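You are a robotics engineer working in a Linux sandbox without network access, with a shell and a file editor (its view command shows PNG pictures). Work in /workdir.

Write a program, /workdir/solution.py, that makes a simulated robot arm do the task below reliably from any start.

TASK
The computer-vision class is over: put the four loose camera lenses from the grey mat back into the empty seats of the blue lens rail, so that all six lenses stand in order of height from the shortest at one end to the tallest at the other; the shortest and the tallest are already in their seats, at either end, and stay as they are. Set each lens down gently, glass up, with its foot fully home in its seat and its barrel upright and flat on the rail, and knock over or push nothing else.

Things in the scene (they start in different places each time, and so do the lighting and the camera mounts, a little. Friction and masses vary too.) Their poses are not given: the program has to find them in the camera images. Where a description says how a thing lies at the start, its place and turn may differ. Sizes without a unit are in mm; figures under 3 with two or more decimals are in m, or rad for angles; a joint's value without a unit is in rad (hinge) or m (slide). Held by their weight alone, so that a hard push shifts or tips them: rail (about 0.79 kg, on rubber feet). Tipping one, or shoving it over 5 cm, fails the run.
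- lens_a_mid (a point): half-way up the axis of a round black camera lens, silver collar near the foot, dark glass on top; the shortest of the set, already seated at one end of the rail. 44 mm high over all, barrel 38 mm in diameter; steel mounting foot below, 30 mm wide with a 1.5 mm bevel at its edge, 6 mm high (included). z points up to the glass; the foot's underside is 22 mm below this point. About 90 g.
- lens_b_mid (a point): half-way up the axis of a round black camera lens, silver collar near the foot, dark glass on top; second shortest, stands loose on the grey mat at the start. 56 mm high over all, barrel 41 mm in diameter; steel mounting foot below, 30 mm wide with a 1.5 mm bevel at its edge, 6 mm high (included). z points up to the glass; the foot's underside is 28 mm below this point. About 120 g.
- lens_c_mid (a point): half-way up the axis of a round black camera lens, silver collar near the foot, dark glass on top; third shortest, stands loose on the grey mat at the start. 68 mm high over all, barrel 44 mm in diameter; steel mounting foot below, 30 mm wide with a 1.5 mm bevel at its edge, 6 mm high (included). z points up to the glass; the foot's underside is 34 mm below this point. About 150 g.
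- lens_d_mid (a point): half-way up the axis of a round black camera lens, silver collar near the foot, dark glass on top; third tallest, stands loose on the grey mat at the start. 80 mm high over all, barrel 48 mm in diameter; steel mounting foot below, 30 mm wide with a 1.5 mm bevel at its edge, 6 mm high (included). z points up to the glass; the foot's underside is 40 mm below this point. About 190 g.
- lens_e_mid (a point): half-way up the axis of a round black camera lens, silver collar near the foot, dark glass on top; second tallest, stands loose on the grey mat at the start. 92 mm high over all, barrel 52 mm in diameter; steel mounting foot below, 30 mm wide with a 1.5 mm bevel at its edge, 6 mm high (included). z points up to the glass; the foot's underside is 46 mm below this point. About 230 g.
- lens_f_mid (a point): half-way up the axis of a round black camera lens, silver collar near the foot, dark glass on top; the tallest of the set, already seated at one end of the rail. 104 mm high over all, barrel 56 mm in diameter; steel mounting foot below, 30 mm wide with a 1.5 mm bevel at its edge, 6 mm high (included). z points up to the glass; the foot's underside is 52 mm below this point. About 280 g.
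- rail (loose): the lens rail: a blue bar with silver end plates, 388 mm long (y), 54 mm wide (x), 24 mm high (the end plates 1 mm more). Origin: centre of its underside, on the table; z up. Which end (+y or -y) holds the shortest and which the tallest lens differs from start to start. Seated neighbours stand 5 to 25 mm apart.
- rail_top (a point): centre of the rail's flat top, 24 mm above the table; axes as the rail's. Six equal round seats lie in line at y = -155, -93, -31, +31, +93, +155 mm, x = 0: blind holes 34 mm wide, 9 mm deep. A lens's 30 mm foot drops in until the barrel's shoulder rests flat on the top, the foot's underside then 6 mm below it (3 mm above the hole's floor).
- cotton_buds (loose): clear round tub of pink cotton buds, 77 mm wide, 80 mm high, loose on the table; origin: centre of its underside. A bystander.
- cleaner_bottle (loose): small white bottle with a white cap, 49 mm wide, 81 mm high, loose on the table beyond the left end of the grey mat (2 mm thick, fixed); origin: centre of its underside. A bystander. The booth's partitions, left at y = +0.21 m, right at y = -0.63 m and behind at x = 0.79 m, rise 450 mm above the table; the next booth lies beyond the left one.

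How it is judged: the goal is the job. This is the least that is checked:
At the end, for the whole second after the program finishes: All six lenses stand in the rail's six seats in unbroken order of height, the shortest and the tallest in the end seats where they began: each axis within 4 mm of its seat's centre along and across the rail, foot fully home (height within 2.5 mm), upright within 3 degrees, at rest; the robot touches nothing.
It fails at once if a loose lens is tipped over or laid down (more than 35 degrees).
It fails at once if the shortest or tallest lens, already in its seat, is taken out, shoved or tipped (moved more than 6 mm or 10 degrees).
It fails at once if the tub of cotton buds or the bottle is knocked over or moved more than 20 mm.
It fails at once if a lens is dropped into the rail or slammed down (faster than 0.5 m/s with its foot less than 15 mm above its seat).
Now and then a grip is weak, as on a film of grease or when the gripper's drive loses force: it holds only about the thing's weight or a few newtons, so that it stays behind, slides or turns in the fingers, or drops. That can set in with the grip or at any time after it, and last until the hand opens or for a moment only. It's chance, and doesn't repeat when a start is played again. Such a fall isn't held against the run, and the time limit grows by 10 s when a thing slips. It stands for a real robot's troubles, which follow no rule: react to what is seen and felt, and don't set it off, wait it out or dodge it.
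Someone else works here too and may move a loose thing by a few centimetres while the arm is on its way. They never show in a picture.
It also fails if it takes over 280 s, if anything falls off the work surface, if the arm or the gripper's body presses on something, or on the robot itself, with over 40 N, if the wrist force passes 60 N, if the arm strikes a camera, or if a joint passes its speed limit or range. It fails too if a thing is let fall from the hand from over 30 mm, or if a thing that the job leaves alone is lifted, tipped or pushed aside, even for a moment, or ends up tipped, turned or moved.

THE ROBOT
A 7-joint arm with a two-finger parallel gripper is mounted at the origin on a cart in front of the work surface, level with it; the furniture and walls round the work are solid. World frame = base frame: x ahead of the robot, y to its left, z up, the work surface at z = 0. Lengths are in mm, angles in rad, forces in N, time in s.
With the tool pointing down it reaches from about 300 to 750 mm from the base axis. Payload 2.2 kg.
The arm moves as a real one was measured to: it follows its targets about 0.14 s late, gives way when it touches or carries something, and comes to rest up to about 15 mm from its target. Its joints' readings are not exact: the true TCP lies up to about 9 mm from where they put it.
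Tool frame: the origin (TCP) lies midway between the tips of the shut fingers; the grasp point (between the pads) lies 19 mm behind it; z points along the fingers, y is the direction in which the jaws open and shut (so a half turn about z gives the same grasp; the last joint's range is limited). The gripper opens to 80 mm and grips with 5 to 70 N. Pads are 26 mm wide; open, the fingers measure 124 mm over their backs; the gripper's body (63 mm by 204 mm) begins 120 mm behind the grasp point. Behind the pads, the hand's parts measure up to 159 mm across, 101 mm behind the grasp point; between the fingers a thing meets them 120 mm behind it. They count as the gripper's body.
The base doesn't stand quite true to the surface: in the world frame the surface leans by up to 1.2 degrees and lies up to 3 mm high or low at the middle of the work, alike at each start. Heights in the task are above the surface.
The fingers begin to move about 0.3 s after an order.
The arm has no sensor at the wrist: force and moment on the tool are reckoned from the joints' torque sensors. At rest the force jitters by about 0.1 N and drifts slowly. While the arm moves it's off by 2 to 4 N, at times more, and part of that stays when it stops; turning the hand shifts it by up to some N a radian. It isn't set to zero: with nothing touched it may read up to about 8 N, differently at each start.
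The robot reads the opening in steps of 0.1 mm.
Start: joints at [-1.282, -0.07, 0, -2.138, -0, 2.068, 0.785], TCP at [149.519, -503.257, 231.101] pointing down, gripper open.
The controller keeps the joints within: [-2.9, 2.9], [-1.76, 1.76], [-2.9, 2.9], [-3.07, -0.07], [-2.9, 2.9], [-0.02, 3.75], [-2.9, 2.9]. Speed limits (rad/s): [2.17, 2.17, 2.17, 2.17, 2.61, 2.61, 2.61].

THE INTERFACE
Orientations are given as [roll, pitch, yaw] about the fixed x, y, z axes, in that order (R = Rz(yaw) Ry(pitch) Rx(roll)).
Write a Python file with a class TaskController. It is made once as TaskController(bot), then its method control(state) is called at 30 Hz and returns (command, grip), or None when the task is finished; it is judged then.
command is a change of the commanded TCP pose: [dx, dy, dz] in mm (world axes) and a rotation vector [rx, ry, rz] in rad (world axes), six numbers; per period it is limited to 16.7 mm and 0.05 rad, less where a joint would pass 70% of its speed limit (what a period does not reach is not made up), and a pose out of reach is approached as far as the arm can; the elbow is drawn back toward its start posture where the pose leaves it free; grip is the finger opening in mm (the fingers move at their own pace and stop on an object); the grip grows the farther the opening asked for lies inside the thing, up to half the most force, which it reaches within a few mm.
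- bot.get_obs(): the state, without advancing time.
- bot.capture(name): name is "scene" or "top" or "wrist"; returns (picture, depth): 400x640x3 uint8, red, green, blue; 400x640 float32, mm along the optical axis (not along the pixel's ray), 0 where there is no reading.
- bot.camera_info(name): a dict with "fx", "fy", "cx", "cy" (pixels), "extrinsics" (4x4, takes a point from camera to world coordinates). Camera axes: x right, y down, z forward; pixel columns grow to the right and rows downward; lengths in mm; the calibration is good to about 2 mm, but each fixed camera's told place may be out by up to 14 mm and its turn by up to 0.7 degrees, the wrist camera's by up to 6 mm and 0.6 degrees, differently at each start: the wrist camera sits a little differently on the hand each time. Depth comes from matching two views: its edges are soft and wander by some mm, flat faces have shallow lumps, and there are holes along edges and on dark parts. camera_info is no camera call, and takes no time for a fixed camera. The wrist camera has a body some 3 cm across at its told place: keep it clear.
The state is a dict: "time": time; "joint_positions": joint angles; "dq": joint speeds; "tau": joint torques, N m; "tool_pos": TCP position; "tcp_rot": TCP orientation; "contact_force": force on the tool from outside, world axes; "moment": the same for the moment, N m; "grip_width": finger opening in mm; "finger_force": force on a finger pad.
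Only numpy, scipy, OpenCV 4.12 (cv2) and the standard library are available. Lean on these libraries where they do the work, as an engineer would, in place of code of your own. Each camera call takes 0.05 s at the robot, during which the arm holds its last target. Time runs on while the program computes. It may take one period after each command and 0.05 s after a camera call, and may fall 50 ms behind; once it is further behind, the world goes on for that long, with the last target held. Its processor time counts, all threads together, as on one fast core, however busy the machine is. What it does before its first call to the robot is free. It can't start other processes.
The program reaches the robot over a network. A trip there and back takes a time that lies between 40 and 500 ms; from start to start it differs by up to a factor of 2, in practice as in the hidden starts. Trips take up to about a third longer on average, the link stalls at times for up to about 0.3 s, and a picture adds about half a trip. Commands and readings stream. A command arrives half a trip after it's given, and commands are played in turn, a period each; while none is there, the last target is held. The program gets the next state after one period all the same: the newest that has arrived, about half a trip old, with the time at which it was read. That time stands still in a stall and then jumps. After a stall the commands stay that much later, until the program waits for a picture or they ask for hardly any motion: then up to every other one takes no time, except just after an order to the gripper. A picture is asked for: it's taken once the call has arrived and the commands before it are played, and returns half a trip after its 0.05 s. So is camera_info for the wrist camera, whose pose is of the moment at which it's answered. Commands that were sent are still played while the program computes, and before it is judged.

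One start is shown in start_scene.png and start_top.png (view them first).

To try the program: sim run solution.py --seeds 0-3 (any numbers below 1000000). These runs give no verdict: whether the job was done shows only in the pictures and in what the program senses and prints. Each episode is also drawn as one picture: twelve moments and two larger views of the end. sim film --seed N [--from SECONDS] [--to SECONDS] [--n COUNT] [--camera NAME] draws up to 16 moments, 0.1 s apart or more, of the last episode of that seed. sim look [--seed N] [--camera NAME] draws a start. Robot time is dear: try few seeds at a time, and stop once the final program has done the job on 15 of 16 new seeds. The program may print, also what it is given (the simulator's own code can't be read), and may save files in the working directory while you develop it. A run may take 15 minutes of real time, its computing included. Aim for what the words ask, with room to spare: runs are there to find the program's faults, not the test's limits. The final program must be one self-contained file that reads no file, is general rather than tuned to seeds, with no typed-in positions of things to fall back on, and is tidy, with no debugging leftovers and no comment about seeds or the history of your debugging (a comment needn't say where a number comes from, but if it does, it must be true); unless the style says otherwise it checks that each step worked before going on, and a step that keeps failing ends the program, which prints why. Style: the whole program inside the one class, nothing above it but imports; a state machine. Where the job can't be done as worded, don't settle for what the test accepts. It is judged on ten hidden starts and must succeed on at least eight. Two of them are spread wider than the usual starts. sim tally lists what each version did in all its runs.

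View /workdir/start_scene.png

View /workdir/start_top.png

```bash
cd /workdir; ls -la; sim --help; sim run --help; sim look --help; sim film --help; nproc; python3 -c "import matplotlib; print(matplotlib.__version__)"; python3 --version
```

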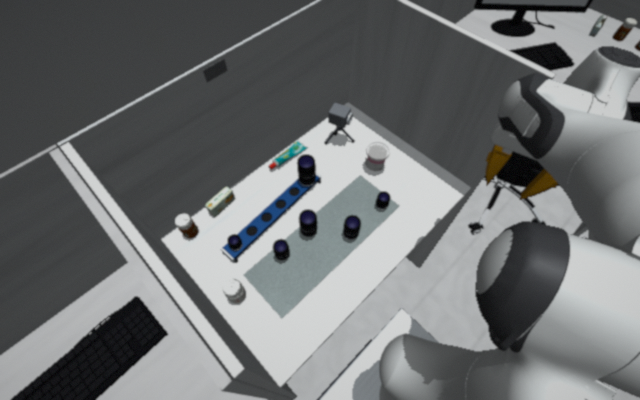

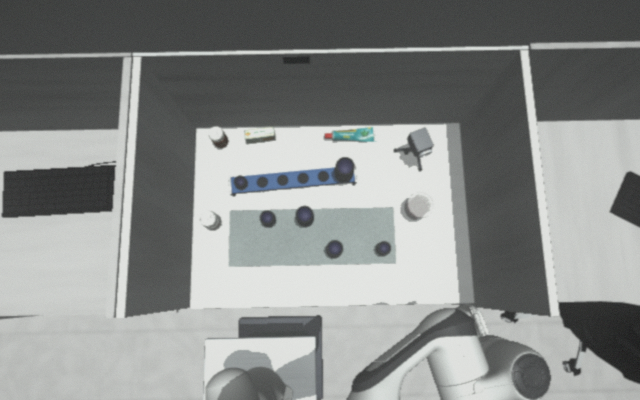

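```text
total 692
drwxr-xr-x  3 agent agent   4096 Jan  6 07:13 .
drwxr-xr-x 23 root  root    4096 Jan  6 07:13 ..
drwxr-xr-x  2 agent agent   4096 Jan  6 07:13 pics
-rw-r--r--  1 agent agent 342335 Jan  1  1970 start_scene.png
-rw-r--r--  1 agent agent 351960 Jan  1  1970 start_top.png
usage: sim [-h] {run,look,film,tally} ...

positional arguments:
  {run,look,film,tally}

options:
  -h, --help            show this help message and exit
usage: sim run [-h] [--seeds SEEDS] [--film] program

positional arguments:
  program

options:
  -h, --help     show this help message and exit
  --seeds SEEDS
  --film
usage: sim look [-h] [--seed SEED] [--camera CAMERA]

options:
  -h, --help       show this help message and exit
  --seed SEED
  --camera CAMERA
usage: sim film [-h] [--seed SEED] [--from START] [--to STOP] [--n N]
                [--camera CAMERA]

options:
  -h, --help       show this help message and exit
  --seed SEED
  --from START
  --to STOP
  --n N
  --camera CAMERA
4
Python 3.13.15
Traceback (most recent call last):
  File "<string>", line 1, in <module>
    import matplotlib; print(matplotlib.__version__)
    ^^^^^^^^^^^^^^^^^
ModuleNotFoundError: No module named 'matplotlib'
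```

```bash
cd /workdir; mkdir -p d; cat > probe.py <<'E'
import numpy as np, cv2, pickle, time
class TaskController:
    def __init__(s,bot):
        s.bot=bot; s.n=0
        st=bot.get_obs(); print(st)
        d={}
        for c in ['scene','top','wrist']:
            d[c]=(*bot.capture(c),bot.camera_info(c)); print(c,d[c][2], bot.get_obs()['time'])
        d['st']=st
        pickle.dump(d,open('d/p%d.pkl'%int(time.time()*1000),'wb'))
    def control(s,st):
        return None
E
sim run probe.py --seeds 0-2; ls d pics; sim look --seed 1 --camera wrist; sim look --seed 1 --camera top
```

```text
seed 0: ran (4.08 s)
  peaks (forces smoothed over 0.04 s; joint_speed as a share of its limit): {'wrist_N': 0.06, 'joint_speed': 0.0}
  printed:
    {'time': 0.0, 'joint_positions': array([-1.28200482e+00, -7.07873788e-02,  2.80909378e-05, -2.13837307e+00,
           -7.02239208e-08,  2.06784639e+00,  7.85009241e-01]), 'dq': array([-0.00262392, -0.00113517, -0.00203427, -0.00033346,  0.00140906,
            0.00408341,  0.00031133]), 'tau': array([ -1.1292059 , -28.41270148,  -1.14923473,  23.6101376 ,
             0.27776194,   2.70083459,   0.04855261]), 'tool_pos': array([ 149.50956367, -503.18370494,  231.27732634]), 'tcp_rot': array([ 3.14159061e+00, -2.60703633e-04, -1.28198600e+00]), 'contact_force': array([ 1.58864783,  0.99788654, -1.54033831]), 'moment': array([ 0.16433355, -0.19671753,  0.04192486]), 'finger_force': 0.0, 'grip_width': 80.497}
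    scene {'fx': 346.565854324326, 'fy': 346.565854324326, 'cx': 316.81258652879603, 'cy': 199.73063738242774, 'extrinsics': array([[-7.06935796e-01, -6.10457110e-01,  3.57188882e-01,
             1.30411224e+02],
           [-7.06972971e-01,  6.24722760e-01, -3.31527813e-01,
             1.30121634e+02],
           [-2.07605137e-02, -4.86891763e-01, -8.73215559e-01,
             9.70844505e+02],
           [ 0.00000000e+00,  0.00000000e+00,  0.00000000e+00,
             1.00000000e+00]])} 0.5083
    top {'fx': 453.289307301551, 'fy': 453.289307301551, 'cx': 321.83442972264754, 'cy': 197.36295930893797, 'extrinsics': array([[-3.10247863e-03, -9.82235430e-01,  1.87627117e-01,
             2.92859333e+02],
           [-9.99984421e-01,  3.91801923e-03,  3.97590191e-03,
            -1.86284797e+02],
           [-4.64039837e-03, -1.87611858e-01, -9.82232283e-01,
             1.36566650e+03],
           [ 0.00000000e+00,  0.00000000e+00,  0.00000000e+00,
             1.00000000e+00]])} 1.275
    wrist {'fx': 442.05482495492396, 'fy': 442.05482495492396, 'cx': 319.2072900939573, 'cy': 199.09785635304104, 'extrinsics': array([[-9.58477485e-01, -2.77795559e-01, -6.44246715e-02,
             1.92877770e+02],
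           [-2.85167799e-01,  9.34081972e-01,  2.14872509e-01,
            -5.59532341e+02],
           [ 4.87295353e-04,  2.24322304e-01, -9.74514888e-01,
             4.16222135e+02],
           [ 0.00000000e+00,  0.00000000e+00,  0.00000000e+00,
             1.00000000e+00]])} 2.4583
seed 1: ran (4.22 s)
  peaks (forces smoothed over 0.04 s; joint_speed as a share of its limit): {'wrist_N': 0.06, 'joint_speed': 0.0}
  printed:
    {'time': 0.0, 'joint_positions': array([-1.28199889e+00, -7.07819524e-02,  1.98335117e-05, -2.13837896e+00,
            1.60239908e-06,  2.06786205e+00,  7.84997537e-01]), 'dq': array([-0.00224363, -0.00016936,  0.00292741,  0.00191634,  0.00173551,
            0.00210938,  0.00105639]), 'tau': array([  0.47686862, -27.95289285,   0.46762903,  22.42181276,
             0.64220933,   2.20021728,  -0.03278336]), 'tool_pos': array([ 149.50935432, -503.18569399,  231.27311691]), 'tcp_rot': array([-3.14159265e+00, -2.65045011e-04, -1.28197741e+00]), 'contact_force': array([-0.41927989, -2.4168539 , -0.43673879]), 'moment': array([-0.0240748 ,  0.00347736, -0.03326456]), 'finger_force': 0.0, 'grip_width': 80.497}
    scene {'fx': 346.565854324326, 'fy': 346.565854324326, 'cx': 316.81258652879603, 'cy': 199.73063738242774, 'extrinsics': array([[-6.52609433e-01, -6.52554104e-01,  3.85063722e-01,
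             1.50051271e+02],
           [-7.57574607e-01,  5.71001797e-01, -3.16287310e-01,
             1.50874481e+02],
           [-1.34774956e-02, -4.98126580e-01, -8.66999578e-01,
             9.66015930e+02],
           [ 0.00000000e+00,  0.00000000e+00,  0.00000000e+00,
             1.00000000e+00]])} 0.5167
    top {'fx': 453.289307301551, 'fy': 453.289307301551, 'cx': 321.83442972264754, 'cy': 197.36295930893797, 'extrinsics': array([[-1.87698066e-02, -9.86248845e-01,  1.64197775e-01,
             2.82759107e+02],
           [-9.99791344e-01,  1.98382552e-02,  4.86953080e-03,
            -1.93886394e+02],
           [-8.05996651e-03, -1.64072114e-01, -9.86415419e-01,
             1.35476571e+03],
           [ 0.00000000e+00,  0.00000000e+00,  0.00000000e+00,
             1.00000000e+00]])} 1.35
    wrist {'fx': 442.05482495492396, 'fy': 442.05482495492396, 'cx': 319.2072900939573, 'cy': 199.09785635304104, 'extrinsics': array([[-9.58477501e-01, -2.77795534e-01, -6.44245388e-02,
             1.92879915e+02],
           [-2.85167745e-01,  9.34081945e-01,  2.14872698e-01,
            -5.59531855e+02],
           [ 4.87122535e-04,  2.24322447e-01, -9.74514855e-01,
             4.16226503e+02],
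           [ 0.00000000e+00,  0.00000000e+00,  0.00000000e+00,
             1.00000000e+00]])} 2.6667
seed 2: ran (3.25 s)
  peaks (forces smoothed over 0.04 s; joint_speed as a share of its limit): {'wrist_N': 0.06, 'joint_speed': 0.0}
  printed:
    {'time': 0.0, 'joint_positions': array([-1.28199092e+00, -7.07817497e-02,  2.36416895e-05, -2.13837362e+00,
           -4.83955795e-06,  2.06786681e+00,  7.85001483e-01]), 'dq': array([ 0.00159787,  0.00086826,  0.00167804, -0.0022294 ,  0.00141447,
            0.00078242,  0.0002525 ]), 'tau': array([ -0.08596843, -28.39144519,  -0.13519357,  23.51905432,
             0.44013274,   2.56900419,  -0.05607491]), 'tool_pos': array([ 149.5148736 , -503.18793587,  231.27591271]), 'tcp_rot': array([ 3.14158673e+00, -2.74934211e-04, -1.28196652e+00]), 'contact_force': array([-0.13715595,  0.28396227, -1.71189609]), 'moment': array([ 0.01528233, -0.13005162, -0.02587337]), 'finger_force': 0.0, 'grip_width': 80.497}
    scene {'fx': 346.565854324326, 'fy': 346.565854324326, 'cx': 316.81258652879603, 'cy': 199.73063738242774, 'extrinsics': array([[-6.68462926e-01, -6.43760311e-01,  3.72464735e-01,
             1.23181591e+02],
           [-7.43656912e-01,  5.86257179e-01, -3.21367262e-01,
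             1.36263211e+02],
           [-1.14766363e-02, -4.91808075e-01, -8.70627994e-01,
             9.71532195e+02],
           [ 0.00000000e+00,  0.00000000e+00,  0.00000000e+00,
             1.00000000e+00]])} 0.3667
    top {'fx': 453.289307301551, 'fy': 453.289307301551, 'cx': 321.83442972264754, 'cy': 197.36295930893797, 'extrinsics': array([[-3.02119805e-02, -9.81915266e-01,  1.86894746e-01,
             2.75982474e+02],
           [-9.99403527e-01,  3.28042293e-02,  1.07922436e-02,
            -2.05476993e+02],
           [-1.67280069e-02, -1.86457214e-01, -9.82320661e-01,
             1.39248871e+03],
           [ 0.00000000e+00,  0.00000000e+00,  0.00000000e+00,
             1.00000000e+00]])} 0.8917
    wrist {'fx': 442.05482495492396, 'fy': 442.05482495492396, 'cx': 319.2072900939573, 'cy': 199.09785635304104, 'extrinsics': array([[-9.58477466e-01, -2.77795626e-01, -6.44246600e-02,
             1.92881289e+02],
           [-2.85167862e-01,  9.34081911e-01,  2.14872691e-01,
            -5.59524705e+02],
           [ 4.87215761e-04,  2.24322475e-01, -9.74514848e-01,
             4.16231057e+02],
           [ 0.00000000e+00,  0.00000000e+00,  0.00000000e+00,
             1.00000000e+00]])} 1.7833
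3 run
d:
p1799219610455.pkl
p1799219610956.pkl
p1799219611009.pkl

pics:
picture: /workdir/pics/look_1.png
picture: /workdir/pics/look_2.png
```

View /workdir/pics/look_1.png

```bash
cd /workdir; cat > v.py <<'E'
import pickle,glob,numpy as np,cv2
def cloud(dep,ci):
    v,u=np.mgrid[:400,:640]
    P=np.stack([(u-ci['cx'])/ci['fx']*dep,(v-ci['cy'])/ci['fy']*dep,dep],-1)
    E=ci['extrinsics']; return P@E[:3,:3].T+E[:3,3]
def hm(W,dep,lo=-20,hi=120):
    h=cv2.applyColorMap(np.clip((W[...,2]-lo)/(hi-lo)*255,0,255).astype(np.uint8),cv2.COLORMAP_TURBO); h[dep==0]=0; return h
if __name__=='__main__':
  rows=[]
  for f in sorted(glob.glob('d/p*.pkl')):
    d=pickle.load(open(f,'rb')); im,dep,ci=d['top']; W=cloud(dep,ci)
    r=np.hstack([im[110:320,170:490,::-1],hm(W,dep)[110:320,170:490]])
    rows.append(cv2.resize(r,None,fx=2.4,fy=2.4,interpolation=cv2.INTER_NEAREST))
  cv2.imwrite('o.png',np.vstack(rows))
E
python3 v.py; for s in 3 4 5 6 7 8 9 10 11; do sim look --seed $s --camera top; done
```

View /workdir/o.png

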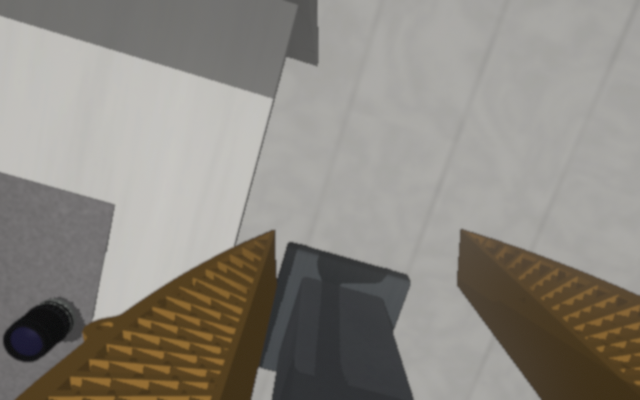

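```text
picture: /workdir/pics/look_3.png
picture: /workdir/pics/look_4.png
picture: /workdir/pics/look_5.png
picture: /workdir/pics/look_6.png
picture: /workdir/pics/look_7.png
picture: /workdir/pics/look_8.png
picture: /workdir/pics/look_9.png
picture: /workdir/pics/look_10.png
picture: /workdir/pics/look_11.png
```

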